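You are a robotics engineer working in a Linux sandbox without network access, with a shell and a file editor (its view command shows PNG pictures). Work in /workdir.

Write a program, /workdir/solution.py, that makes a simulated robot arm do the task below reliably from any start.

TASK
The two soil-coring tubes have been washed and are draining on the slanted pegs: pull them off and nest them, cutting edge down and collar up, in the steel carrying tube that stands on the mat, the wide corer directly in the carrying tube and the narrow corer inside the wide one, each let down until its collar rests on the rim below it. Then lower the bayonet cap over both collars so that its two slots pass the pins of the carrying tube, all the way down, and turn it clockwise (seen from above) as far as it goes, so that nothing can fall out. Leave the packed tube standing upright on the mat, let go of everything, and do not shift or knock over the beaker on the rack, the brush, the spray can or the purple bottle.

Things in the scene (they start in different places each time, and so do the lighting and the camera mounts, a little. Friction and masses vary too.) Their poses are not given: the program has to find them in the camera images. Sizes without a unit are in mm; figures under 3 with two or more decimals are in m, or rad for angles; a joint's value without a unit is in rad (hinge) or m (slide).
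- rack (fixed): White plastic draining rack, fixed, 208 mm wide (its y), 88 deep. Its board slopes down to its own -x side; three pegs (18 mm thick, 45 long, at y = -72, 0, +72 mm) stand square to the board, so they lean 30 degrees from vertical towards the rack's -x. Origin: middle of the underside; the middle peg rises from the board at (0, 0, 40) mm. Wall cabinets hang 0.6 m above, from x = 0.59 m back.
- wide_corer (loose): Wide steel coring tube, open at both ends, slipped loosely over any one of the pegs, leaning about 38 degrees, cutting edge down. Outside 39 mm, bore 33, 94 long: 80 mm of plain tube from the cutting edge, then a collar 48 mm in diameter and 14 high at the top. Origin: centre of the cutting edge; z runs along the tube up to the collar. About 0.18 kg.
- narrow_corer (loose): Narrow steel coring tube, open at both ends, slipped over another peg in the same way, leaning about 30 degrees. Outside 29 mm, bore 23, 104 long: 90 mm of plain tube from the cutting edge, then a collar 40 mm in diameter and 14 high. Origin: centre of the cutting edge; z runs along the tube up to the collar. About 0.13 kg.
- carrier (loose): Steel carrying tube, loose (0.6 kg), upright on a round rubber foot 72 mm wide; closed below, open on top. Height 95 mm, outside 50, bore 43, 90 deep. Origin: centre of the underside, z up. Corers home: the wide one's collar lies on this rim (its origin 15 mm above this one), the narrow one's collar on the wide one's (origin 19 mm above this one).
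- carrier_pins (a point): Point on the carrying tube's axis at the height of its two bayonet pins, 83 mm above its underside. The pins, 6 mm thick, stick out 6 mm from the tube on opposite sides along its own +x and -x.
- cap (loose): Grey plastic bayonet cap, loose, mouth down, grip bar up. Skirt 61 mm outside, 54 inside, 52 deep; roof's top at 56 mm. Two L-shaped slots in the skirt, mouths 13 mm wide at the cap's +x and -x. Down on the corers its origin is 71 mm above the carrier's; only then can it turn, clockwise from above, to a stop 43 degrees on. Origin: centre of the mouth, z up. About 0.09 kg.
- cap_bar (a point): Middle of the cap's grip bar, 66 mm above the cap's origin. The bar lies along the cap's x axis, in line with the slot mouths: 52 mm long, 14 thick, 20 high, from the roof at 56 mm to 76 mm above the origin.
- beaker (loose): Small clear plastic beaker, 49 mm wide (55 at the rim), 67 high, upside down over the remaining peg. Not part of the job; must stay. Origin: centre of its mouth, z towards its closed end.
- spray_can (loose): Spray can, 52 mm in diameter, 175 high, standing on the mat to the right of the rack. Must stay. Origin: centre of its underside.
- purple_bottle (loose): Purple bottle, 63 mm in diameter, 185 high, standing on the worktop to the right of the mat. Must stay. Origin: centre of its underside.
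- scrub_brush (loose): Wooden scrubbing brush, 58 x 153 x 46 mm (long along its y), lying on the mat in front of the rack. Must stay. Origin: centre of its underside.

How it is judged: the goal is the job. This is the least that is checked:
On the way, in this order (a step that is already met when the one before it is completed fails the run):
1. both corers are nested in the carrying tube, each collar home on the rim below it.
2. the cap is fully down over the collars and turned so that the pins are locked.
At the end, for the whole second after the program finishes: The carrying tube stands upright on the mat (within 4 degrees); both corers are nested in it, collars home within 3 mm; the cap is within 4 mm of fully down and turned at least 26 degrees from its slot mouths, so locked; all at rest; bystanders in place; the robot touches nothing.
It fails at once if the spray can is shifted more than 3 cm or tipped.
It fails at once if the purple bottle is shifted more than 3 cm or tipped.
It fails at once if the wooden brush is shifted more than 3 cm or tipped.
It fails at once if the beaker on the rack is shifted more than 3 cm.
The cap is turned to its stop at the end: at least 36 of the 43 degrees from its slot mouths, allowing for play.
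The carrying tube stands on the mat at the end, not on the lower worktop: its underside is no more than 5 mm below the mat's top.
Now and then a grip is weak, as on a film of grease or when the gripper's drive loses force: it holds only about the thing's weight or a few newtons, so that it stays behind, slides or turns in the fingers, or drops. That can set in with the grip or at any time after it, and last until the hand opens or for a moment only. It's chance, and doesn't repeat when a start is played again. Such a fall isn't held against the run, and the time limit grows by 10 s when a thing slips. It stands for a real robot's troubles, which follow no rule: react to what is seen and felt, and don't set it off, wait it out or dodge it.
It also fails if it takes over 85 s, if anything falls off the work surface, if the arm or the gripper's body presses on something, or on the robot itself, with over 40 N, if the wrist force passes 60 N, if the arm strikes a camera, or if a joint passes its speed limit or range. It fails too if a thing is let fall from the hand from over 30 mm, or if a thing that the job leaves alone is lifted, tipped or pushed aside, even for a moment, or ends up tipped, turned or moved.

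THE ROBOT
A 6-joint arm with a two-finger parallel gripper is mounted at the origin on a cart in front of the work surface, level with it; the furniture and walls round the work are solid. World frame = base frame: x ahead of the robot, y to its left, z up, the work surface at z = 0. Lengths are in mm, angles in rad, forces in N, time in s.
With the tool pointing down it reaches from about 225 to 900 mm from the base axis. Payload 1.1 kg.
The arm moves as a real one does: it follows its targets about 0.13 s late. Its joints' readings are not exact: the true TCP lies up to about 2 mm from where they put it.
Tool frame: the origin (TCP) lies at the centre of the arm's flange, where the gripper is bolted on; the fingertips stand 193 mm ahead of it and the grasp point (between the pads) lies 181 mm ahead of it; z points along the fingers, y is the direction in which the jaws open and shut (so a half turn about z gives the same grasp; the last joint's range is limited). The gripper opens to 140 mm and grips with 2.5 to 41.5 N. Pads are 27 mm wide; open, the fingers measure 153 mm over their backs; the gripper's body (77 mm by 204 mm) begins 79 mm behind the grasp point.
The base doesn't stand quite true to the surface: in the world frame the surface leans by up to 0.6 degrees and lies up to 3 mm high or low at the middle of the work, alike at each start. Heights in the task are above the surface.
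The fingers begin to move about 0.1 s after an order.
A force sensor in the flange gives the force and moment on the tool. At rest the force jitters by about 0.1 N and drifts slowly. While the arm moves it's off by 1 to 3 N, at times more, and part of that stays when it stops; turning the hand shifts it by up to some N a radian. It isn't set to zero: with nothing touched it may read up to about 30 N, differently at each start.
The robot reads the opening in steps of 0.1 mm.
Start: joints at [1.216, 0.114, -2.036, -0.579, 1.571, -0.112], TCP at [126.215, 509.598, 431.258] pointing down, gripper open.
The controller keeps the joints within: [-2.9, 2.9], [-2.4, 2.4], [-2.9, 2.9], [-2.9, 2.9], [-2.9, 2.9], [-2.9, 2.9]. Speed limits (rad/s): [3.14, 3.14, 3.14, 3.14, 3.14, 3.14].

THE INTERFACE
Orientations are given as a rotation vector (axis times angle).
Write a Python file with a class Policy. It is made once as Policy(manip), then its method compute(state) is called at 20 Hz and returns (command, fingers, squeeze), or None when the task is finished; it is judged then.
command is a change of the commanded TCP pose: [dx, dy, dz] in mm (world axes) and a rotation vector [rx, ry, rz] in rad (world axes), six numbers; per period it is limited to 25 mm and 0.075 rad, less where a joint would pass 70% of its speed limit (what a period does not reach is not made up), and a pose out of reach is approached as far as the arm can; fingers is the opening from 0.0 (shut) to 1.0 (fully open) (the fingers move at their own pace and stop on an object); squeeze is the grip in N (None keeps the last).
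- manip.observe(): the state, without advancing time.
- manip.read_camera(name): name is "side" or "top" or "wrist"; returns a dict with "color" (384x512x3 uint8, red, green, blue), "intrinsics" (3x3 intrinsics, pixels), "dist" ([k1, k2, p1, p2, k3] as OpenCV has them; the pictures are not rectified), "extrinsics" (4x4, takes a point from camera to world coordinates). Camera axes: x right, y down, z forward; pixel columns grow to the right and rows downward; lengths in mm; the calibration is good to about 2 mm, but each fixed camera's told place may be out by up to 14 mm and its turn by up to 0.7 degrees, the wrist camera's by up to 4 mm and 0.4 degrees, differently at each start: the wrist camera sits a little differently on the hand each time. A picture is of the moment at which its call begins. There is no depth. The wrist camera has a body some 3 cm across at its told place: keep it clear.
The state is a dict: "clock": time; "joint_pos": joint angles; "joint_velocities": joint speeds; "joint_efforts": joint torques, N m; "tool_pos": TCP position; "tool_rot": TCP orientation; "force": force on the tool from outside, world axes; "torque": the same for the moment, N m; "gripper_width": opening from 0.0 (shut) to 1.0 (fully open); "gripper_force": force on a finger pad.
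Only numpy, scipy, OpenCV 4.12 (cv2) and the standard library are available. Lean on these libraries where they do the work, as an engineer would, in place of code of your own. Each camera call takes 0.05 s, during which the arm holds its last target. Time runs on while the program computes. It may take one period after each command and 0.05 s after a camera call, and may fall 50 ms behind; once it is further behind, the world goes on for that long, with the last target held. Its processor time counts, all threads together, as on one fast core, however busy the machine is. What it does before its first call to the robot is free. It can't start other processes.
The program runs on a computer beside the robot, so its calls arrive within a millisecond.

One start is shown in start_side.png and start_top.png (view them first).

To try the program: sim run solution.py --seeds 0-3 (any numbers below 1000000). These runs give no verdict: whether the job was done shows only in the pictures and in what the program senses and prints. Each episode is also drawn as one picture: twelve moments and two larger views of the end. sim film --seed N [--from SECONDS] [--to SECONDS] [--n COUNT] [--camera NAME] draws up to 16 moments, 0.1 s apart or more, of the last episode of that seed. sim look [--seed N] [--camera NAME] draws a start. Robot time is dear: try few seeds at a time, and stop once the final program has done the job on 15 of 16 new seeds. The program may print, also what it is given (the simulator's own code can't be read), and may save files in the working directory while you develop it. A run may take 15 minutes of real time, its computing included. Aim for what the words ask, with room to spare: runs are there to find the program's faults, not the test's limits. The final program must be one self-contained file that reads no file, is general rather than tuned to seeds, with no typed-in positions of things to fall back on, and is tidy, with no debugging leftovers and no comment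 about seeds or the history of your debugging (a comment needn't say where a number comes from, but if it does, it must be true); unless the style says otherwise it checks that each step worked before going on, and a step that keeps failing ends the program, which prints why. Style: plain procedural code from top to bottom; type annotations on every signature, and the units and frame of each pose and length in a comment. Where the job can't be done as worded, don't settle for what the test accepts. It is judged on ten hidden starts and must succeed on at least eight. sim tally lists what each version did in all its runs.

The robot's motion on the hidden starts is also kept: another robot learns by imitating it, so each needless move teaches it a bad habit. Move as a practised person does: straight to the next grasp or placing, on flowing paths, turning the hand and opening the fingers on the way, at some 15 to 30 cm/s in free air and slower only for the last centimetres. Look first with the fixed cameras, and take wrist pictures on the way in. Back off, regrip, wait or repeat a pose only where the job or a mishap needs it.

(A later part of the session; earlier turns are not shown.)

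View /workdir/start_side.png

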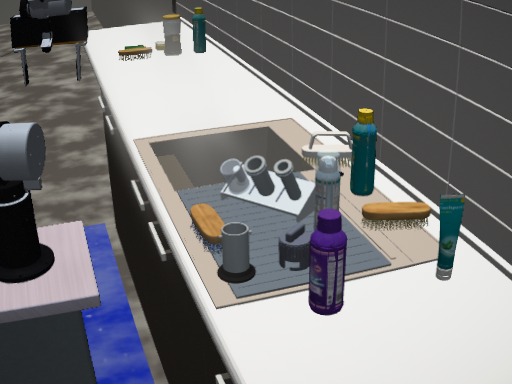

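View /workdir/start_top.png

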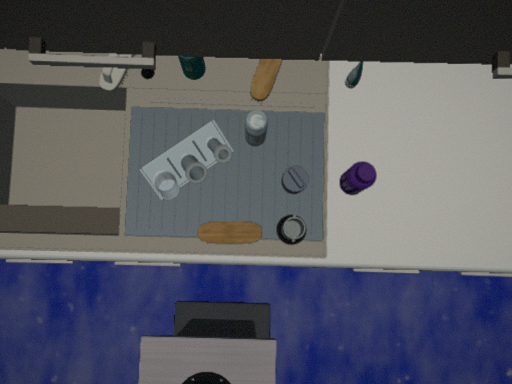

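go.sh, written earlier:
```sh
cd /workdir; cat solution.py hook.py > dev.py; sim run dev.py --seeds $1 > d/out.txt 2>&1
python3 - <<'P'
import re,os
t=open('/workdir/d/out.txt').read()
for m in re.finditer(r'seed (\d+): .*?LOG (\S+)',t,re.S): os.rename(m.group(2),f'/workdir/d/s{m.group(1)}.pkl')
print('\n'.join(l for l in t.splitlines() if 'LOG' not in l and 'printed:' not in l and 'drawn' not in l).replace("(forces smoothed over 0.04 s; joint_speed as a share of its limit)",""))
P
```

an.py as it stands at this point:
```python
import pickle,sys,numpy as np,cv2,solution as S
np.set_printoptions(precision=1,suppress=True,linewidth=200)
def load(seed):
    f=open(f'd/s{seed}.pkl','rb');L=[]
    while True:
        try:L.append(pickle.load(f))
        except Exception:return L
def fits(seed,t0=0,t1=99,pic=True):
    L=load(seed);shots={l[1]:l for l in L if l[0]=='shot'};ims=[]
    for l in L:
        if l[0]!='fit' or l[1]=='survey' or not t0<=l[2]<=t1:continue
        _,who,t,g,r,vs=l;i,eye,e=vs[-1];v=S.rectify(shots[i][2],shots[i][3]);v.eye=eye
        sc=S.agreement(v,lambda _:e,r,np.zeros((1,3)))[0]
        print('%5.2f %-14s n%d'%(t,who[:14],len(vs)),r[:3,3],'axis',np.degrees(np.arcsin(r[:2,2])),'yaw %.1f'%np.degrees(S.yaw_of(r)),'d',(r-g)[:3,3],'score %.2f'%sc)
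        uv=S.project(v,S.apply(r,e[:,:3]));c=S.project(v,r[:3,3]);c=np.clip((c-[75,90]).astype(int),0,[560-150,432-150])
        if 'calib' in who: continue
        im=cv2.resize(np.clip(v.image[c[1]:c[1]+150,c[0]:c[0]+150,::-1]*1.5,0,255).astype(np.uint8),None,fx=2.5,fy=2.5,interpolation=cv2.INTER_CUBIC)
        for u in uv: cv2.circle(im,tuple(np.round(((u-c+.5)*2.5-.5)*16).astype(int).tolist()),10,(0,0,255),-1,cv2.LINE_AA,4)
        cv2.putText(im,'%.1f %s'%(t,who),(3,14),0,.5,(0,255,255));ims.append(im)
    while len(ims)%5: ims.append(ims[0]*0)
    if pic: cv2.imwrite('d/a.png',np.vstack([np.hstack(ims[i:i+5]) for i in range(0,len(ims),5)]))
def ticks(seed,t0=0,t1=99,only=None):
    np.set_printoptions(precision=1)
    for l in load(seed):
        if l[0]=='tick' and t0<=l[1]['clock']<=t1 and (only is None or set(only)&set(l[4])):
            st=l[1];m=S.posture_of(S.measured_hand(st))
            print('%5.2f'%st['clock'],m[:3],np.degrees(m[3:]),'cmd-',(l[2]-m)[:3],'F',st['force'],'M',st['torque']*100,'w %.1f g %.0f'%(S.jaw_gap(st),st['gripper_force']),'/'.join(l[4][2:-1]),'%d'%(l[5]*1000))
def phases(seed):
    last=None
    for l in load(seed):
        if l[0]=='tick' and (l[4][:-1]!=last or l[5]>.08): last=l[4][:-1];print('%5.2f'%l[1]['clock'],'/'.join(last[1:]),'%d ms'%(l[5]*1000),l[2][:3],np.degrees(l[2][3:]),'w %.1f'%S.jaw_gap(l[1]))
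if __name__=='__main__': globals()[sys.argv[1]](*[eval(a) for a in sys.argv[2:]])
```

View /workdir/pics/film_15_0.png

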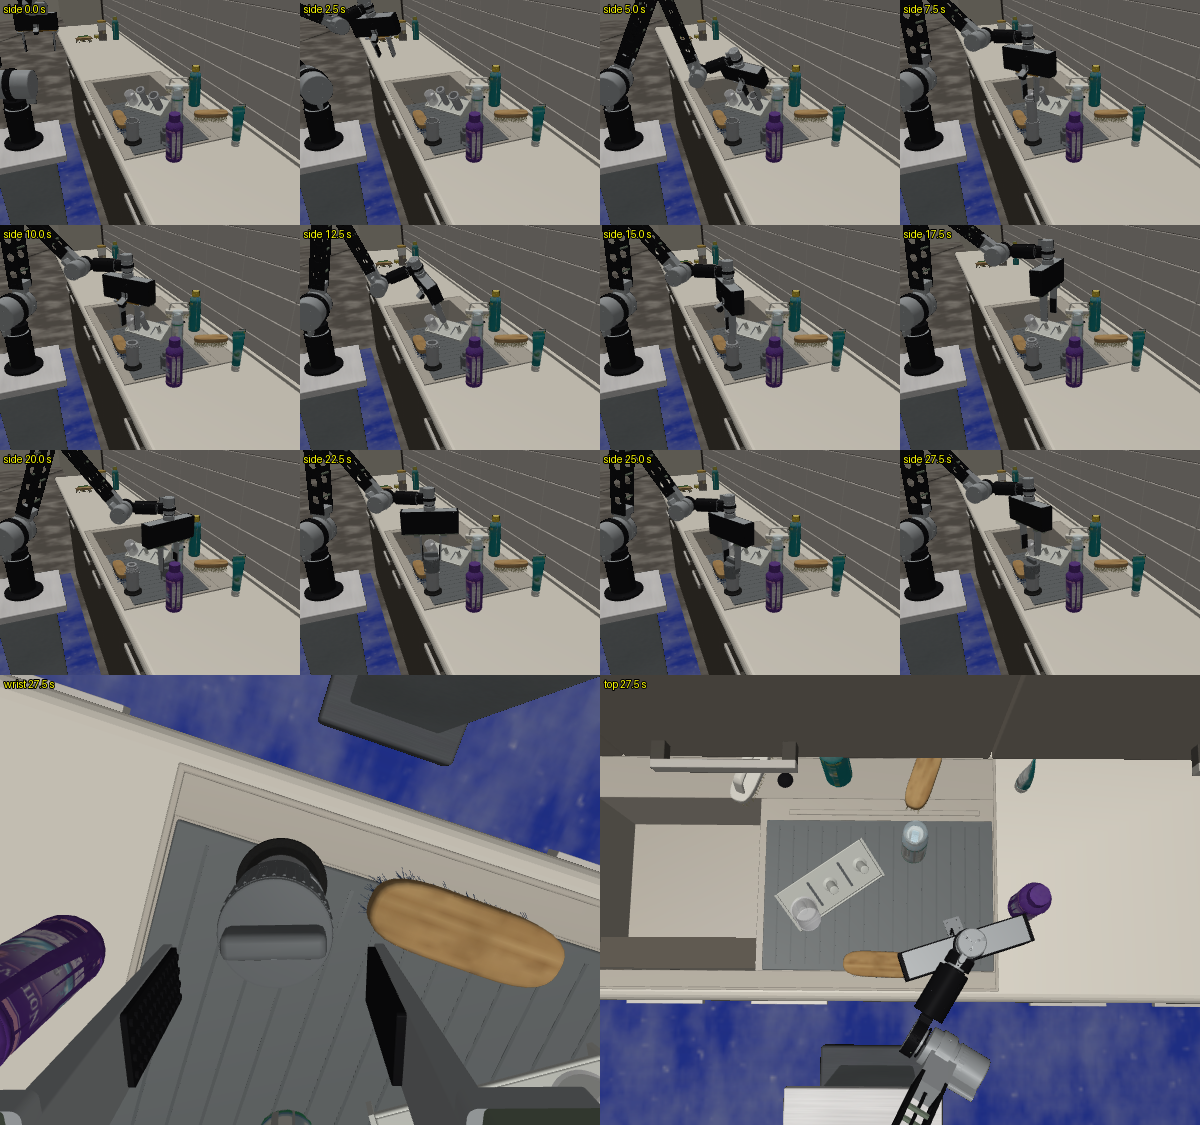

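```bash
cd /workdir; cat >> hook.py <<'E'
_job=job; _sv=survey; _SC=[None]
def survey(*a):
    _SC[0]=_sv(*a); return _SC[0]
def job(robot):
    yield from _job(robot)
    print('DONE at %.1f'%robot.state['clock'])
    if not _os.path.exists('/workdir/d/inspect'): return
    c=_SC[0].poses[CARRIER]; y=wrap(yaw_of(c)-0.15,np.pi)
    yield from glide(robot,np.r_[c[:3,3]+[0,0,130],0,0,robot.posture[5]])
    robot.opening=100
    d=np.array([np.cos(y),np.sin(y),0]);n=np.array([-d[1],d[0]])
    yield from glide(robot,np.r_[c[:3,3]+d*45+[0,0,95],n*0.35,y])
    yield from pause(robot,.3)
    v=glance(robot);_log('inspect',_n[0],v.eye,c)
E
cat >> an.py <<'E'
E
python3 - <<'E'
s=open('an.py').read()
s=s.replace("if __name__","""def insp(*seeds):
    ims=[]
    for seed in seeds:
        L=load(seed);shots={l[1]:l for l in L if l[0]=='shot'}
        for l in L:
            if l[0]=='inspect':
                v=S.rectify(shots[l[1]][2],shots[l[1]][3]);v.eye=l[2];c=(S.project(v,l[3][:3,3])-[70,70]).astype(int).clip(0,290)
                im=cv2.resize(np.clip(v.image[c[1]:c[1]+140,c[0]:c[0]+140,::-1]*1.7,0,255).astype(np.uint8),None,fx=2.7,fy=2.7,interpolation=cv2.INTER_CUBIC)[::-1,::-1].copy()
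                cv2.putText(im,str(seed),(3,14),0,.5,(0,255,255));ims.append(im)
    while len(ims)%4: ims.append(ims[0]*0)
    cv2.imwrite('d/b.png',np.vstack([np.hstack(ims[i:i+4]) for i in range(0,len(ims),4)]))
def torq(*seeds):
    for seed in seeds:
        T=[l for l in load(seed) if l[0]=='tick' and 'lock' in l[4]]
        if not T: continue
        y=np.degrees(np.unwrap([S.posture_of(S.measured_hand(l[1]))[5] for l in T]));print(seed,'w %.0f'%S.jaw_gap(T[0][1]),'Fz',np.array([l[1]['force'][2] for l in T[::6]]))
        print('   ',' '.join('%.0f:%.1f'%(y[0]-a,100*(l[1]['torque'][2]-T[0][1]['torque'][2])) for a,l in zip(y,T)))
if __name__""")
open('an.py','w').write(s)
E
touch d/inspect; bash go.sh 1-5; python3 an.py insp 1 2 3 4 5; python3 an.py torq 1 2 3 4 5
```

View /workdir/d/b.png

```text
seed 1: stopped at 20.30 s: the program stopped with an error, or used up its computing time (20.3 s, 0.45 s of it while the program computed)
  peaks : {'wrist_N': 6.71, 'joint_speed': 0.38}
    Traceback (most recent call last):
      File "/workdir/dev.py", line 965, in compute
        t=_tm.process_time(); r=super().compute(st)
                                ~~~~~~~~~~~~~~~^^^^
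      File "/workdir/dev.py", line 938, in compute
        return next(self.steps, None)
      File "/workdir/dev.py", line 974, in job
        yield from _job(robot)
      File "/workdir/dev.py", line 925, in job
        yield from close_up(robot, scene)
      File "/workdir/dev.py", line 913, in close_up
        held = yield from put_in(robot, scene, CAP, held)
               ^^^^^^^^^^^^^^^^^^^^^^^^^^^^^^^^^^^^^^^^^^
      File "/workdir/dev.py", line 867, in put_in
        held = look()
      File "/workdir/dev.py", line 858, in look
        measure_socket(scene, socket, clear_views, part is WIDE)
        ~~~~~~~~~~~~~~^^^^^^^^^^^^^^^^^^^^^^^^^^^^^^^^^^^^^^^^^^
      File "/workdir/dev.py", line 797, in measure_socket
        scene.poses[socket] = fit(views, outline, guess, (2, 2, 0.4 if known else 3, 0.01, 0.01, 0.01))
                              ~~~^^^^^^^^^^^^^^^^^^^^^^^^^^^^^^^^^^^^^^^^^^^^^^^^^^^^^^^^^^^^^^^^^^^^^^
      File "/workdir/dev.py", line 956, in fit
        r=_fit(views,outline,guess,doubt)
      File "/workdir/dev.py", line 371, in fit
        distance, weight = nearest_edges(view, pixels, normals, reach)
                           ~~~~~~~~~~~~~^^^^^^^^^^^^^^^^^^^^^^^^^^^^^^
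      File "/workdir/dev.py", line 346, in nearest_edges
        profile = sample(view.image, pixels[:, None] + steps[:, None] * normals[:, None])
      File "/workdir/dev.py", line 297, in sample
        return cv2.remap(picture, pixels.astype(np.float32), None, cv2.INTER_LINEAR, borderValue=outside)
               ~~~~~~~~~^^^^^^^^^^^^^^^^^^^^^^^^^^^^^^^^^^^^^^^^^^^^^^^^^^^^^^^^^^^^^^^^^^^^^^^^^^^^^^^^^
    cv2.error: OpenCV(4.12.0) /io/opencv/modules/imgproc/src/imgwarp.cpp:1703: error: (-215:Assertion failed) !_map1.empty() in function 'remap'
    
seed 2: ran (32.62 s, 0.42 s of it while the program computed)
  peaks : {'wrist_N': 10.88, 'joint_speed': 0.45}
    the wide corer stopped 72 mm short of home: lining up again
    DONE at 28.0
seed 3: stopped at 22.48 s: the program stopped with an error, or used up its computing time (22.48 s, 0.43 s of it while the program computed)
  peaks : {'wrist_N': 15.27, 'joint_speed': 0.39}
    Traceback (most recent call last):
      File "/workdir/dev.py", line 965, in compute
        t=_tm.process_time(); r=super().compute(st)
                                ~~~~~~~~~~~~~~~^^^^
      File "/workdir/dev.py", line 938, in compute
        return next(self.steps, None)
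      File "/workdir/dev.py", line 974, in job
        yield from _job(robot)
      File "/workdir/dev.py", line 925, in job
        yield from close_up(robot, scene)
      File "/workdir/dev.py", line 913, in close_up
        held = yield from put_in(robot, scene, CAP, held)
               ^^^^^^^^^^^^^^^^^^^^^^^^^^^^^^^^^^^^^^^^^^
      File "/workdir/dev.py", line 867, in put_in
        held = look()
      File "/workdir/dev.py", line 858, in look
        measure_socket(scene, socket, clear_views, part is WIDE)
        ~~~~~~~~~~~~~~^^^^^^^^^^^^^^^^^^^^^^^^^^^^^^^^^^^^^^^^^^
      File "/workdir/dev.py", line 797, in measure_socket
        scene.poses[socket] = fit(views, outline, guess, (2, 2, 0.4 if known else 3, 0.01, 0.01, 0.01))
                              ~~~^^^^^^^^^^^^^^^^^^^^^^^^^^^^^^^^^^^^^^^^^^^^^^^^^^^^^^^^^^^^^^^^^^^^^^
      File "/workdir/dev.py", line 956, in fit
        r=_fit(views,outline,guess,doubt)
      File "/workdir/dev.py", line 371, in fit
        distance, weight = nearest_edges(view, pixels, normals, reach)
                           ~~~~~~~~~~~~~^^^^^^^^^^^^^^^^^^^^^^^^^^^^^^
      File "/workdir/dev.py", line 346, in nearest_edges
        profile = sample(view.image, pixels[:, None] + steps[:, None] * normals[:, None])
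      File "/workdir/dev.py", line 297, in sample
        return cv2.remap(picture, pixels.astype(np.float32), None, cv2.INTER_LINEAR, borderValue=outside)
               ~~~~~~~~~^^^^^^^^^^^^^^^^^^^^^^^^^^^^^^^^^^^^^^^^^^^^^^^^^^^^^^^^^^^^^^^^^^^^^^^^^^^^^^^^^
    cv2.error: OpenCV(4.12.0) /io/opencv/modules/imgproc/src/imgwarp.cpp:1703: error: (-215:Assertion failed) !_map1.empty() in function 'remap'
    
    the wide corer stopped 69 mm short of home: lining up again
seed 4: stopped at 20.92 s: the program stopped with an error, or used up its computing time (20.92 s, 0.47 s of it while the program computed)
  peaks : {'wrist_N': 6.68, 'joint_speed': 0.39}
    Traceback (most recent call last):
      File "/workdir/dev.py", line 965, in compute
        t=_tm.process_time(); r=super().compute(st)
                                ~~~~~~~~~~~~~~~^^^^
      File "/workdir/dev.py", line 938, in compute
        return next(self.steps, None)
      File "/workdir/dev.py", line 974, in job
        yield from _job(robot)
      File "/workdir/dev.py", line 925, in job
        yield from close_up(robot, scene)
      File "/workdir/dev.py", line 913, in close_up
        held = yield from put_in(robot, scene, CAP, held)
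               ^^^^^^^^^^^^^^^^^^^^^^^^^^^^^^^^^^^^^^^^^^
      File "/workdir/dev.py", line 867, in put_in
        held = look()
      File "/workdir/dev.py", line 858, in look
        measure_socket(scene, socket, clear_views, part is WIDE)
        ~~~~~~~~~~~~~~^^^^^^^^^^^^^^^^^^^^^^^^^^^^^^^^^^^^^^^^^^
      File "/workdir/dev.py", line 797, in measure_socket
        scene.poses[socket] = fit(views, outline, guess, (2, 2, 0.4 if known else 3, 0.01, 0.01, 0.01))
                              ~~~^^^^^^^^^^^^^^^^^^^^^^^^^^^^^^^^^^^^^^^^^^^^^^^^^^^^^^^^^^^^^^^^^^^^^^
      File "/workdir/dev.py", line 956, in fit
        r=_fit(views,outline,guess,doubt)
      File "/workdir/dev.py", line 371, in fit
        distance, weight = nearest_edges(view, pixels, normals, reach)
                           ~~~~~~~~~~~~~^^^^^^^^^^^^^^^^^^^^^^^^^^^^^^
      File "/workdir/dev.py", line 346, in nearest_edges
        profile = sample(view.image, pixels[:, None] + steps[:, None] * normals[:, None])
      File "/workdir/dev.py", line 297, in sample
        return cv2.remap(picture, pixels.astype(np.float32), None, cv2.INTER_LINEAR, borderValue=outside)
               ~~~~~~~~~^^^^^^^^^^^^^^^^^^^^^^^^^^^^^^^^^^^^^^^^^^^^^^^^^^^^^^^^^^^^^^^^^^^^^^^^^^^^^^^^^
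    cv2.error: OpenCV(4.12.0) /io/opencv/modules/imgproc/src/imgwarp.cpp:1703: error: (-215:Assertion failed) !_map1.empty() in function 'remap'
    
seed 5: ran (29.49 s, 0.39 s of it while the program computed)
  peaks : {'wrist_N': 9.2, 'joint_speed': 0.39}
    DONE at 26.4
5 run
2 w 60 Fz [-12.1 -14.9 -15.6 -14.8 -14.7 -15.1 -14.7]
    0:0.0 0:0.2 0:0.8 1:4.5 2:7.9 3:8.8 5:9.4 7:9.1 9:8.8 11:8.9 14:9.6 16:10.3 18:10.7 21:10.4 23:10.6 25:10.8 27:11.2 30:9.7 32:12.2 34:12.7 35:13.5 37:13.2 38:14.3 39:14.0 40:14.2 41:14.1 42:13.2 43:14.6 44:14.0 45:15.1 46:14.7 47:16.1 48:16.3 49:16.8 50:17.9 51:16.6 52:16.7 53:16.9 54:15.9 54:16.2
5 w 60 Fz [ 5.1  1.   3.4  3.7  3.4  0.7 -0.4]
    0:0.0 -0:0.7 0:1.6 1:1.5 2:2.1 3:-1.7 5:-2.3 7:-3.9 9:-4.2 12:-6.2 14:-7.7 16:-7.4 18:-8.7 21:-10.1 23:-12.7 25:-14.6 28:-17.5 30:-20.7 32:-24.0 34:-23.8 36:-24.7 37:-27.9 38:-28.1 39:-30.9 40:-31.5 41:-31.3 42:-31.7 43:-33.6 44:-36.3 45:-37.6 46:-37.3 47:-39.4 48:-39.5 49:-41.4 50:-42.5 51:-43.7 52:-44.9 53:-47.2 54:-47.8 54:-48.2
```

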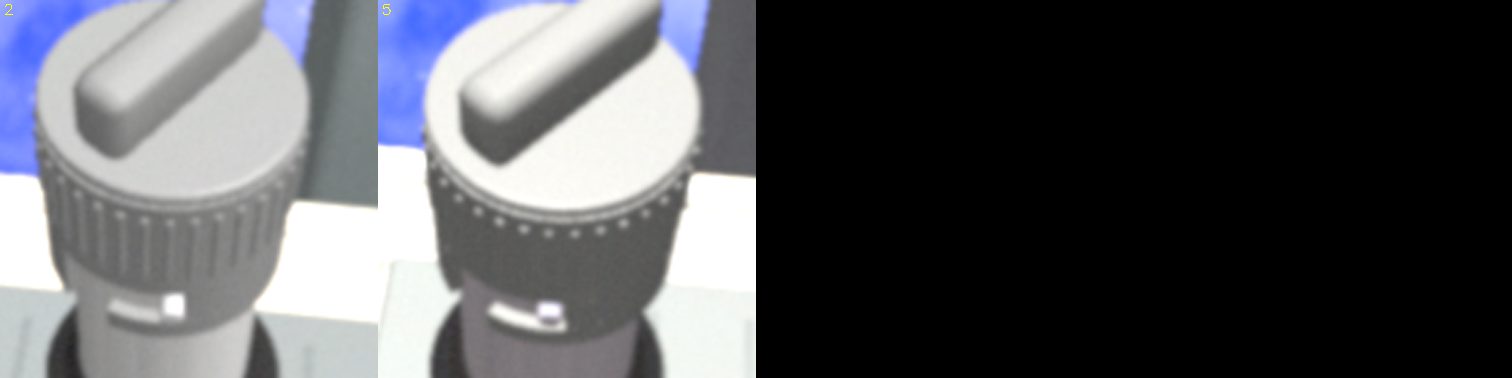

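```bash
cd /workdir; for s in 1 2 3 4 5; do echo == $s; python3 an.py fits $s 0 99 0| grep -v calib; done; python3 an.py ticks 2 7.4 8.6;  python3 an.py fits 2 0 13 >/dev/null
```

View /workdir/d/a.png

```text
== 1
 3.25 measure        n1 [458.3 100.  126.3] axis [-15.7 -25.2] yaw 56.1 d [-0.2  0.9 -0.6] score 0.81
 3.80 measure        n2 [459.1 101.3 125.1] axis [-15.4 -25.1] yaw 56.1 d [-0.2  0.3 -1.2] score 0.85
 4.95 measure_held   n1 [ -0.1  -0.6 182.2] axis [ 0.8 -0.2] yaw -53.3 d [-0.2  0.   0.7] score 0.91
 6.05 measure_held   n2 [ -0.2  -0.6 182.3] axis [ 0.7 -0.2] yaw -53.3 d [-0.1  0.   0.1] score 0.93
 6.05 measure_socket n1 [ 526.3 -219.3  104.9] axis [0. 0.] yaw -0.0 d [0.5 0.8 1.9] score 0.84
 6.65 measure_held   n2 [ -0.3  -0.5 182.6] axis [ 0.5 -0.2] yaw -53.3 d [-0.1  0.1  0.3] score 0.91
 6.65 measure_socket n2 [ 526.5 -219.1  105.1] axis [0. 0.] yaw -0.0 d [0.2 0.2 0.1] score 0.50
 9.55 measure_socket n1 [ 527.6 -220.6  117.2] axis [-0.  0.] yaw 0.0 d [-0.2 -0.3 -0.1] score 0.89
 9.55 measure_socket n1 [ 527.7 -218.5  105. ] axis [0. 0.] yaw -0.0 d [ 0.1 -0.4 -0.1] score 0.95
10.70 measure        n1 [577.6  19.9 138.4] axis [-15.3 -25.3] yaw 56.1 d [-0.3 -0.5  1.4] score 0.83
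11.05 measure        n2 [577.9  20.4 137.8] axis [-15.3 -25.3] yaw 56.1 d [-0.7  0.5 -0.6] score 0.85
12.20 measure_held   n1 [ -0.   -0.6 182.8] axis [ 0.6 -0.5] yaw -66.0 d [ 0.8 -0.2 -2.5] score 0.86
12.95 measure_held   n2 [ -0.1  -0.6 183. ] axis [ 0.6 -0.5] yaw -66.0 d [-0.   0.   0.2] score 0.95
12.95 measure_socket n1 [ 526.  -220.4  117.1] axis [-0. -0.] yaw 0.0 d [ 0.4  0.2 -0.1] score 0.83
13.50 measure_held   n2 [ -0.4  -0.6 183.8] axis [ 0.4 -0.4] yaw -66.0 d [-0.3  0.   0.8] score 0.88
13.50 measure_socket n2 [ 526.6 -220.3  117.1] axis [-0. -0.] yaw 0.0 d [-0.4  0.1 -0.1] score 0.57
16.40 measure_socket n1 [ 527.3 -222.   130.8] axis [-0.  0.] yaw 0.0 d [-0.4 -0.3 -0. ] score 0.92
16.40 measure_socket n1 [ 527.7 -217.6  104.9] axis [0. 0.] yaw -0.0 d [ 0.   0.8 -0. ] score 0.93
16.40 close_up       n2 [ 527.6 -217.6  104.9] axis [0. 0.] yaw -9.6 d [-0.1  0.  -0. ] score 0.85
17.40 measure        n1 [ 408.2 -204.2   63.7] axis [ 0. -0.] yaw -18.1 d [ 0.4 -0.1 -0.3] score 0.75
17.75 measure        n2 [ 408.5 -204.1   63.7] axis [-0. -0.] yaw -18.2 d [-0.7  0.1  0.1] score 0.76
18.95 measure_held   n1 [ -1.2  -0.6 199.4] axis [ 0.9 -0.5] yaw -1.0 d [-0.2 -0.6 -2.2] score 0.73
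19.70 measure_held   n2 [ -1.1  -0.5 198.9] axis [ 0.9 -0.5] yaw -1.5 d [ 0.1  0.1 -0.5] score 0.70
20.25 measure_held   n2 [ -1.3  -0.6 199.8] axis [ 0.9 -0.5] yaw -1.4 d [-0.2 -0.1 -1.1] score 0.64
== 2
 3.23 measure        n1 [450.   94.2 126. ] axis [-23.6 -17.3] yaw 36.5 d [ 0.3  0.5 -1. ] score 0.79
 3.73 measure        n2 [450.4  95.  125.3] axis [-23.4 -17.3] yaw 36.5 d [ 0.5 -0.2 -0.6] score 0.82
 4.88 measure_held   n1 [ -1.1  -0.3 185.5] axis [0.8 0.2] yaw -35.8 d [ 1.   0.4 -2.1] score 0.82
 5.83 measure_held   n2 [ -0.6  -0.2 184.3] axis [0.8 0.2] yaw -35.8 d [ 0.4  0.2 -1.2] score 0.96
 5.83 measure_socket n1 [ 408.7 -194.8  102.9] axis [0. 0.] yaw -0.0 d [-1.1 -0.3 -0.1] score 0.81
 6.38 measure_held   n2 [ -0.9  -0.3 184.6] axis [0.6 0.1] yaw -35.8 d [ 0.8 -0.1 -1.7] score 0.92
 6.38 measure_socket n2 [ 409.4 -194.   103.2] axis [0. 0.] yaw -0.0 d [-0.3 -0.2  0.3] score 0.45
 7.92 measure_held   n2 [ -0.9  -0.3 184.7] axis [0.6 0.2] yaw -35.8 d [-0.  -0.   0.1] score 0.93
 7.92 measure_socket n2 [ 410.9 -193.8  103.1] axis [0. 0.] yaw -0.0 d [-0.5  0.2 -0.1] score 0.50
10.88 measure_socket n1 [ 411.3 -194.7  115.5] axis [0. 0.] yaw -0.0 d [ 0.  -0.3  0.2] score 0.84
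10.88 measure_socket n1 [ 411.5 -194.   103.1] axis [0. 0.] yaw -0.0 d [-0.4 -0.2 -0. ] score 0.97
12.03 measure        n1 [493.1  37.4 135.4] axis [-23.1 -17.2] yaw 36.5 d [-0.6 -0.1 -1.7] score 0.81
12.43 measure        n2 [493.2  37.6 134.6] axis [-23.1 -17.2] yaw 36.5 d [ 0.2  0.2 -0.7] score 0.87
13.57 measure_held   n1 [ -0.8  -0.2 182.5] axis [ 0.6 -0.2] yaw -32.4 d [ 0.4  0.1 -0.5] score 0.88
14.38 measure_held   n2 [ -0.4  -0.2 181.3] axis [ 0.7 -0.2] yaw -32.4 d [ 0.4  0.  -1.2] score 0.94
14.38 measure_socket n1 [ 409.5 -196.6  115.4] axis [ 0. -0.] yaw -0.0 d [ 0.2  0.1 -0. ] score 0.74
14.93 measure_held   n2 [ -0.5  -0.2 181.4] axis [ 0.5 -0.3] yaw -32.4 d [-0.1 -0.   0.1] score 0.94
14.93 measure_socket n2 [ 410.3 -196.   115.5] axis [ 0. -0.] yaw -0.0 d [-0.3 -0.4  0.1] score 0.55
17.77 measure_socket n1 [ 410.8 -198.   130.1] axis [0. 0.] yaw -0.0 d [ 0.3 -0.3  0.1] score 0.85
17.77 measure_socket n1 [ 411.5 -194.4  103.1] axis [0. 0.] yaw -0.0 d [-0.   0.6 -0. ] score 0.97
17.77 close_up       n2 [ 411.2 -194.4  103.1] axis [0. 0.] yaw 14.3 d [-0.3 -0.1  0. ] score 0.92
19.43 measure        n1 [ 532.6 -221.5   60.2] axis [0. 0.] yaw -4.5 d [-0.1  1.  -3.8] score 0.85
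19.98 measure        n2 [ 533.4 -220.9   60.3] axis [0. 0.] yaw -3.4 d [-0.3 -0.4  0.1] score 0.73
21.18 measure_held   n1 [ -0.2  -0.2 178.7] axis [-0.3 -0.2] yaw -73.8 d [ 0.8 -0.5 -1. ] score 0.77
22.07 measure_held   n2 [ -0.1  -0.1 178.5] axis [-0.2 -0.2] yaw -73.2 d [ 0.1  0.  -0.2] score 0.77
22.07 measure_socket n1 [ 410.5 -191.7  103. ] axis [0. 0.] yaw 14.3 d [-0.7  0.7 -0.1] score 0.52
22.68 measure_held   n2 [  0.1  -0.2 177.9] axis [-0.1 -0.3] yaw -73.6 d [ 0.2 -0.  -0.5] score 0.76
22.68 measure_socket n2 [ 410.8 -192.   103.1] axis [0. 0.] yaw 14.3 d [ 0.3 -0.2  0.1] score 0.82
== 3
 3.73 measure        n1 [490.   26.2 126.3] axis [-19.2 -22.5] yaw 48.0 d [ 0.7  1.4 -0.6] score 0.80
 4.28 measure        n2 [490.9  27.9 123.8] axis [-19.1 -22.2] yaw 48.0 d [-0.1  0.6 -2.5] score 0.82
 5.43 measure_held   n1 [  0.7  -0.8 181.9] axis [ 1.2 -0.4] yaw -46.5 d [ 0.5  0.1 -1.7] score 0.91
 6.58 measure_held   n2 [  0.7  -0.7 181.8] axis [ 0.9 -0.4] yaw -46.5 d [ 0.   0.1 -0.1] score 0.96
 6.58 measure_socket n1 [ 529.7 -235.9  106.1] axis [-0. -0.] yaw -0.0 d [-0.  -0.3  3.1] score 0.98
 7.13 measure_held   n2 [  0.5  -0.7 182.1] axis [ 0.8 -0.3] yaw -46.5 d [-0.2  0.1  0.4] score 0.88
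 7.13 measure_socket n2 [ 529.8 -235.9  106.2] axis [-0. -0.] yaw -0.0 d [-0.9  0.1  0. ] score 0.45
 8.78 measure_held   n2 [ -0.9  -0.6 179.6] axis [ 0.7 -0.5] yaw -46.5 d [ 0.5  0.  -0.6] score 0.89
 8.78 measure_socket n2 [ 530.9 -235.9  106.1] axis [-0. -0.] yaw -0.0 d [ 0.1 -0.1 -0.1] score 0.50
11.68 measure_socket n1 [ 531.9 -236.4  116.9] axis [-0.  0.] yaw 0.0 d [ 0.  -0.1 -0. ] score 0.88
11.68 measure_socket n1 [ 531.3 -236.8  106. ] axis [ 0. -0.] yaw 0.0 d [-0.6  0.1 -0.1] score 0.94
12.68 measure        n1 [544.4 -20.1 136.4] axis [-19.4 -22.7] yaw 48.0 d [-0.2 -0.1 -0.6] score 0.91
13.08 measure        n2 [544.6 -19.9 136.2] axis [-19.4 -22.6] yaw 48.0 d [ 0.2  0.2 -0.3] score 0.91
14.23 measure_held   n1 [  0.9  -1.  181.3] axis [ 0.4 -0.8] yaw -96.4 d [ 0.2 -0.7 -0. ] score 0.91
14.98 measure_held   n2 [  0.3  -1.  182.6] axis [ 0.3 -0.8] yaw -96.4 d [ 0.4  0.  -0.7] score 0.96
14.98 measure_socket n1 [ 530.6 -237.5  116.9] axis [-0.  0.] yaw 0.0 d [-0.3 -0.1 -0.1] score 0.89
15.53 measure_held   n2 [ -1.1  -1.  184.7] axis [-2.9 -1. ] yaw -96.4 d [ 0.5  0.  -1.8] score 0.90
15.53 measure_socket n2 [ 530.5 -237.4  116.8] axis [-0.  0.] yaw 0.0 d [-0.1  1.1 -0. ] score 0.57
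18.78 measure_socket n1 [ 531.3 -239.4  128. ] axis [-0.  0.] yaw 0.0 d [-0.2 -0.2 -0. ] score 0.93
18.78 measure_socket n1 [ 530.3 -235.6  106. ] axis [-0. -0.] yaw -0.0 d [1.  0.3 0.1] score 0.85
18.78 close_up       n2 [ 530.4 -235.5  106. ] axis [-0. -0.] yaw 15.2 d [ 0.1  0.1 -0. ] score 0.47
19.68 measure        n1 [ 420.8 -215.3   61.8] axis [0. 0.] yaw -16.6 d [ 0.6 -0.2 -2.2] score 0.78
20.08 measure        n2 [ 420.9 -215.4   61.6] axis [0. 0.] yaw -16.5 d [ 0.1 -0.1 -0.2] score 0.76
21.28 measure_held   n1 [ -0.6  -0.5 197.6] axis [ 0.6 -0.3] yaw -0.0 d [ 0.4 -0.3 -0.2] score 0.69
21.78 measure_held   n2 [ -0.8  -0.7 198.5] axis [ 0.6 -0.5] yaw -0.0 d [ 0.8  0.9 -3.1] score 0.66
22.43 measure_held   n2 [ -0.5  -0.6 197.4] axis [ 0.5 -0.2] yaw -0.0 d [0.3 0.1 0.8] score 0.66
== 4
 3.98 measure        n1 [568.6  -9.7 126. ] axis [-23.7 -18.1] yaw 35.8 d [ 0.6  1.4 -1. ] score 0.86
 4.53 measure        n2 [569.8  -7.8 123.2] axis [-23.6 -17.9] yaw 35.8 d [ 0.2  0.9 -2.7] score 0.79
 5.67 measure_held   n1 [  0.1  -0.2 182.2] axis [ 1.2 -0.1] yaw -48.0 d [-0.   0.4  0.8] score 0.89
 6.33 measure_held   n2 [ -0.1  -0.2 182.7] axis [ 1.1 -0.1] yaw -48.0 d [-0.2  0.   0.4] score 0.92
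 6.33 measure_socket n1 [ 536.2 -187.5  102.9] axis [0. 0.] yaw -0.0 d [-0.4 -0.4 -0.1] score 0.85
 6.92 measure_held   n2 [ -0.3  -0.1 182.9] axis [ 0.8 -0. ] yaw -48.0 d [-0.2  0.1  0.3] score 0.86
 6.92 measure_socket n2 [ 536.3 -187.5  102.9] axis [0. 0.] yaw -0.0 d [ 0.1 -0.1 -0. ] score 0.47
 9.88 measure_socket n1 [ 537.6 -189.3  115.2] axis [ 0. -0.] yaw -0.0 d [-0.3 -0.2  0.1] score 0.77
 9.88 measure_socket n1 [ 537.8 -187.6  102.8] axis [0. 0.] yaw -0.0 d [-0.6 -0.1 -0. ] score 0.96
11.22 measure        n1 [484.6 107.3 135.4] axis [-23.1 -17.5] yaw 35.8 d [ 0.3  0.9 -1.7] score 0.85
11.62 measure        n2 [484.8 107.8 134.7] axis [-23.1 -17.5] yaw 35.8 d [ 0.2  0.5 -0.7] score 0.89
12.78 measure_held   n1 [ -0.8  -0.2 182.9] axis [ 0.6 -0.1] yaw -35.0 d [ 0.5  0.4 -0.6] score 0.90
13.82 measure_held   n2 [ -0.6  -0.1 182.3] axis [ 0.5 -0.1] yaw -35.0 d [ 0.2  0.1 -0.6] score 0.94
13.82 measure_socket n1 [ 536.2 -190.   115.2] axis [ 0. -0.] yaw 0.0 d [-0.4  0.3 -0.1] score 0.68
14.38 measure_held   n2 [ -0.6  -0.1 182.1] axis [ 0.5 -0. ] yaw -35.0 d [-0.   0.  -0.1] score 0.86
14.38 measure_socket n2 [ 536.4 -189.9  115.2] axis [ 0. -0.] yaw 0.0 d [-0.8  0.1  0. ] score 0.43
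17.12 measure_socket n1 [ 537.6 -191.5  130. ] axis [ 0. -0.] yaw 0.0 d [-0.3 -0.2 -0. ] score 0.82
17.12 measure_socket n1 [ 537.8 -187.6  102.8] axis [0. 0.] yaw -0.0 d [-0.   0.  -0.1] score 0.97
17.12 close_up       n2 [ 537.6 -187.5  102.8] axis [0. 0.] yaw -27.2 d [-0.1  0.   0. ] score 0.93
18.12 measure        n1 [ 409.3 -169.6   63. ] axis [-0. -0.] yaw 12.7 d [ 0.2  1.  -1. ] score 0.77
18.48 measure        n2 [ 409.3 -169.5   62.3] axis [-0. -0.] yaw 12.5 d [ 0.1  0.1 -0.7] score 0.71
19.68 measure_held   n1 [ -0.2  -0.1 196.8] axis [-0.1  0.3] yaw 0.0 d [-0.3 -0.1 -0.6] score 0.63
20.27 measure_held   n2 [ -0.3  -0.1 197.1] axis [-0.3  0.5] yaw 0.0 d [ 0.9  0.  -1.7] score 0.63
20.88 measure_held   n2 [ -1.2  -0.2 200.9] axis [ 0.4 -0.3] yaw -0.3 d [ 0.1 -0.1 -0.2] score 0.61
== 5
 3.54 measure        n1 [523.   61.6 124.4] axis [-22.1 -19.4] yaw 40.2 d [ 0.4  1.7 -2.5] score 0.86
 4.09 measure        n2 [523.6  62.8 123. ] axis [-22.  -19.4] yaw 40.2 d [-0.4  0.2 -1.5] score 0.85
 5.24 measure_held   n1 [ -0.6  -0.  183.1] axis [0.8 0.1] yaw -33.8 d [-0.4 -0.3  1.5] score 0.90
 6.14 measure_held   n2 [ -0.6   0.  182.7] axis [0.7 0.1] yaw -33.8 d [ 0.   0.  -0.4] score 0.94
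 6.14 measure_socket n1 [ 417.3 -210.   101.9] axis [0. 0.] yaw -0.0 d [ 0.5 -0.7 -1.1] score 0.82
 6.74 measure_held   n2 [ -0.6   0.  182.5] axis [0.6 0.2] yaw -33.8 d [-0.   0.  -0.2] score 0.92
 6.74 measure_socket n2 [ 417.9 -210.   102. ] axis [0. 0.] yaw -0.0 d [-0.5 -0.1  0.1] score 0.47
 9.59 measure_socket n1 [ 419.  -211.7  114.7] axis [0. 0.] yaw -0.0 d [ 0.  -0.3  0.1] score 0.75
 9.59 measure_socket n1 [ 419.7 -209.8  101.9] axis [0. 0.] yaw -0.0 d [-0.2  0.2 -0. ] score 0.98
10.99 measure        n1 [476.1 116.5 134.3] axis [-21.8 -19.4] yaw 40.2 d [-0.3  0.9 -2.8] score 0.83
11.39 measure        n2 [476.2 116.9 134.3] axis [-21.7 -19.4] yaw 40.2 d [ 0.1 -0.7 -0. ] score 0.88
12.54 measure_held   n1 [ -1.3  -0.2 183.6] axis [ 0.4 -0. ] yaw -38.2 d [-0.1  0.4  0.1] score 0.90
13.64 measure_held   n2 [ -0.9  -0.  182.3] axis [ 0.5 -0. ] yaw -38.2 d [ 0.5  0.1 -1.3] score 0.93
13.64 measure_socket n1 [ 417.1 -212.2  114.7] axis [0. 0.] yaw -0.0 d [ 0.1  0.5 -0. ] score 0.71
14.19 measure_held   n2 [ -0.3   0.1 181. ] axis [0.6 0.1] yaw -38.2 d [ 0.6  0.1 -1.3] score 0.89
14.19 measure_socket n2 [ 417.3 -212.1  114.7] axis [0. 0.] yaw -0.0 d [-0.8  0.1  0.1] score 0.40
16.89 measure_socket n1 [ 418.5 -214.1  130. ] axis [0. 0.] yaw 0.0 d [-0.2 -0.5 -0. ] score 0.85
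16.89 measure_socket n1 [ 419.7 -210.2  101.9] axis [0. 0.] yaw -0.0 d [ 0.1 -0.4 -0. ] score 0.97
16.89 close_up       n2 [ 419.5 -210.2  101.9] axis [0. 0.] yaw 13.9 d [-0.2 -0.1  0. ] score 0.92
17.99 measure        n1 [ 524.7 -200.1   60.5] axis [ 0. -0.] yaw 29.7 d [-0.6 -1.3 -3.5] score 0.83
18.39 measure        n2 [ 524.6 -200.2   59.2] axis [ 0. -0.] yaw 29.6 d [-0.1 -0.1 -1.3] score 0.84
19.59 measure_held   n1 [ -0.2   0.3 178.4] axis [0.1 0.8] yaw 30.0 d [ 0.7  0.6 -0. ] score 0.87
20.44 measure_held   n2 [  0.2   0.3 177.5] axis [-0.5  0.4] yaw 29.8 d [-0.6 -0.   1.1] score 0.86
20.44 measure_socket n1 [ 419.3 -210.6  102. ] axis [0. 0.] yaw 13.9 d [-2.2 -0.3  0. ] score 0.29
20.99 measure_held   n2 [ -0.2   0.2 178.4] axis [0.6 1.2] yaw 30.1 d [-0.4 -0.   0.9] score 0.82
20.99 measure_socket n2 [ 419.7 -210.8  102. ] axis [0. 0.] yaw 13.9 d [-0.6 -1.2 -0. ] score 0.78
 7.42 [ 409.1 -194.6  187.2] [-0.  -0.2 -2. ] cmd- [ 0.8 -1.4 13.2] F [ -2.5  -6.3 -24.3] M [40.5 -0.6 -2.3] w 46.6 g 40 nest/put_in/glide/follow 1
 7.47 [ 409.  -194.6  189.9] [-0.  -0.3 -2. ] cmd- [ 0.9 -1.4 15. ] F [ -2.1  -6.6 -23.3] M [36.9 -3.2 -0.8] w 46.6 g 40 nest/put_in/glide/follow 1
 7.53 [ 409.5 -194.9  193.8] [-0.1 -0.4 -2. ] cmd- [ 0.4 -1.1 15.3] F [ -1.1  -5.9 -22.5] M [35.7 -3.8 -2. ] w 46.6 g 40 nest/put_in/glide/follow 0
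 7.58 [ 409.9 -195.1  198.2] [-0.2 -0.5 -2. ] cmd- [ 0.  -0.8 14.3] F [ -1.2  -6.3 -22.7] M [35.4 -5.6 -2.7] w 46.6 g 40 nest/put_in/glide/follow 1
 7.62 [ 410.2 -195.3  202.8] [-0.2 -0.5 -2. ] cmd- [-0.3 -0.6 11.6] F [ -1.9  -6.4 -22.9] M [37.  -5.1 -1.6] w 46.6 g 40 nest/put_in/glide/follow 0
 7.67 [ 410.5 -195.5  207.4] [-0.3 -0.6 -2. ] cmd- [-0.6 -0.5  7.2] F [ -1.3  -6.7 -22.6] M [38.2 -3.8 -1.5] w 46.6 g 40 nest/put_in/glide/follow 0
 7.72 [ 410.7 -195.7  211.3] [-0.3 -0.7 -2. ] cmd- [-0.8 -0.3  3.2] F [ -1.9  -6.6 -23.5] M [37.9 -4.9 -2.2] w 46.6 g 40 nest/put_in/pause 0
 7.78 [ 411.  -195.8  214. ] [-0.3 -0.8 -2. ] cmd- [-1.  -0.1  0.5] F [ -2.1  -5.5 -22.8] M [36.2 -5.9 -1.6] w 46.6 g 40 nest/put_in/pause 0
 7.83 [ 411.  -195.9  215.3] [-0.3 -0.8 -2. ] cmd- [-1.1 -0.1 -0.7] F [ -2.3  -6.1 -22.6] M [35.8 -5.3 -2.3] w 46.6 g 40 nest/put_in/pause 0
 7.88 [ 410.8 -195.7  215.4] [-0.3 -0.7 -2. ] cmd- [-0.8 -0.3 -0.8] F [ -2.2  -6.4 -22.9] M [36.  -4.1 -1.5] w 46.6 g 40 nest/put_in/pause 0
 7.92 [ 410.5 -195.6  215.2] [-0.3 -0.6 -2. ] cmd- [-0.1  0.2 -0.8] F [ -2.1  -6.  -23.3] M [38.2 -3.2 -1.4] w 46.6 g 40 nest/put_in/glide/follow 48
 8.03 [ 410.4 -195.5  215.1] [-0.3 -0.6 -2. ] cmd- [ 0.8  1.  -0.9] F [ -1.8  -6.2 -22.9] M [36.5 -4.  -2. ] w 46.6 g 40 nest/put_in/glide/follow 0
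 8.07 [ 410.4 -195.5  215.1] [-0.2 -0.6 -2. ] cmd- [ 0.8  1.  -2.1] F [ -2.2  -6.  -22.6] M [37.5 -4.5 -1.9] w 46.6 g 40 nest/put_in/lower 0
 8.12 [ 410.6 -195.3  215. ] [-0.2 -0.6 -2. ] cmd- [ 0.6  0.9 -3.8] F [ -1.7  -6.  -22.4] M [35.3 -2.9 -1.8] w 46.6 g 40 nest/put_in/lower 0
 8.18 [ 410.9 -195.   214.7] [-0.2 -0.6 -2. ] cmd- [ 0.2  0.5 -5.3] F [ -1.9  -6.6 -22.6] M [36.4 -6.9 -1.7] w 46.6 g 40 nest/put_in/lower 0
 8.22 [ 411.3 -194.8  213.9] [-0.2 -0.5 -2. ] cmd- [-0.1  0.3 -6.3] F [ -2.4  -6.3 -22.9] M [37.7 -2.2 -1.5] w 46.6 g 40 nest/put_in/lower 0
 8.28 [ 412.  -194.9  213.1] [-0.2 -0.6 -2. ] cmd- [-0.8  0.4 -7.2] F [ -2.1  -6.5 -22.6] M [36.1 -7.4 -1.6] w 46.6 g 40 nest/put_in/lower 0
 8.32 [ 412.3 -194.9  211.6] [-0.2 -0.6 -2. ] cmd- [-1.1  0.4 -7.5] F [ -1.8  -6.  -22.6] M [35.3 -5.7 -1.9] w 46.6 g 40 nest/put_in/lower 0
 8.38 [ 412.2 -194.7  209.6] [-0.2 -0.6 -2. ] cmd- [-1.   0.2 -7.2] F [ -2.3  -6.  -22.9] M [35.9 -4.5 -0.9] w 46.6 g 40 nest/put_in/lower 0
 8.43 [ 412.  -194.5  207.6] [-0.2 -0.6 -2. ] cmd- [-0.8 -0.  -6.9] F [ -1.2  -6.6 -22.6] M [35.9 -3.8 -0.8] w 46.6 g 40 nest/put_in/lower 0
 8.47 [ 411.9 -194.3  205.6] [-0.2 -0.5 -2. ] cmd- [-0.7 -0.2 -6.7] F [ -1.   -6.7 -22.5] M [35.6 -3.9 -1.2] w 46.6 g 40 nest/put_in/lower 0
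 8.53 [ 411.8 -194.2  203.7] [-0.1 -0.5 -2. ] cmd- [-0.6 -0.3 -6.5] F [ -1.3  -6.4 -22.9] M [36.5 -5.  -1.1] w 46.6 g 40 nest/put_in/lower 0
 8.57 [ 411.8 -194.1  201.9] [-0.1 -0.5 -2. ] cmd- [-0.6 -0.4 -6.5] F [ -1.7  -6.4 -23.6] M [36.7 -4.9 -1.8] w 46.6 g 40 nest/put_in/lower 0
```

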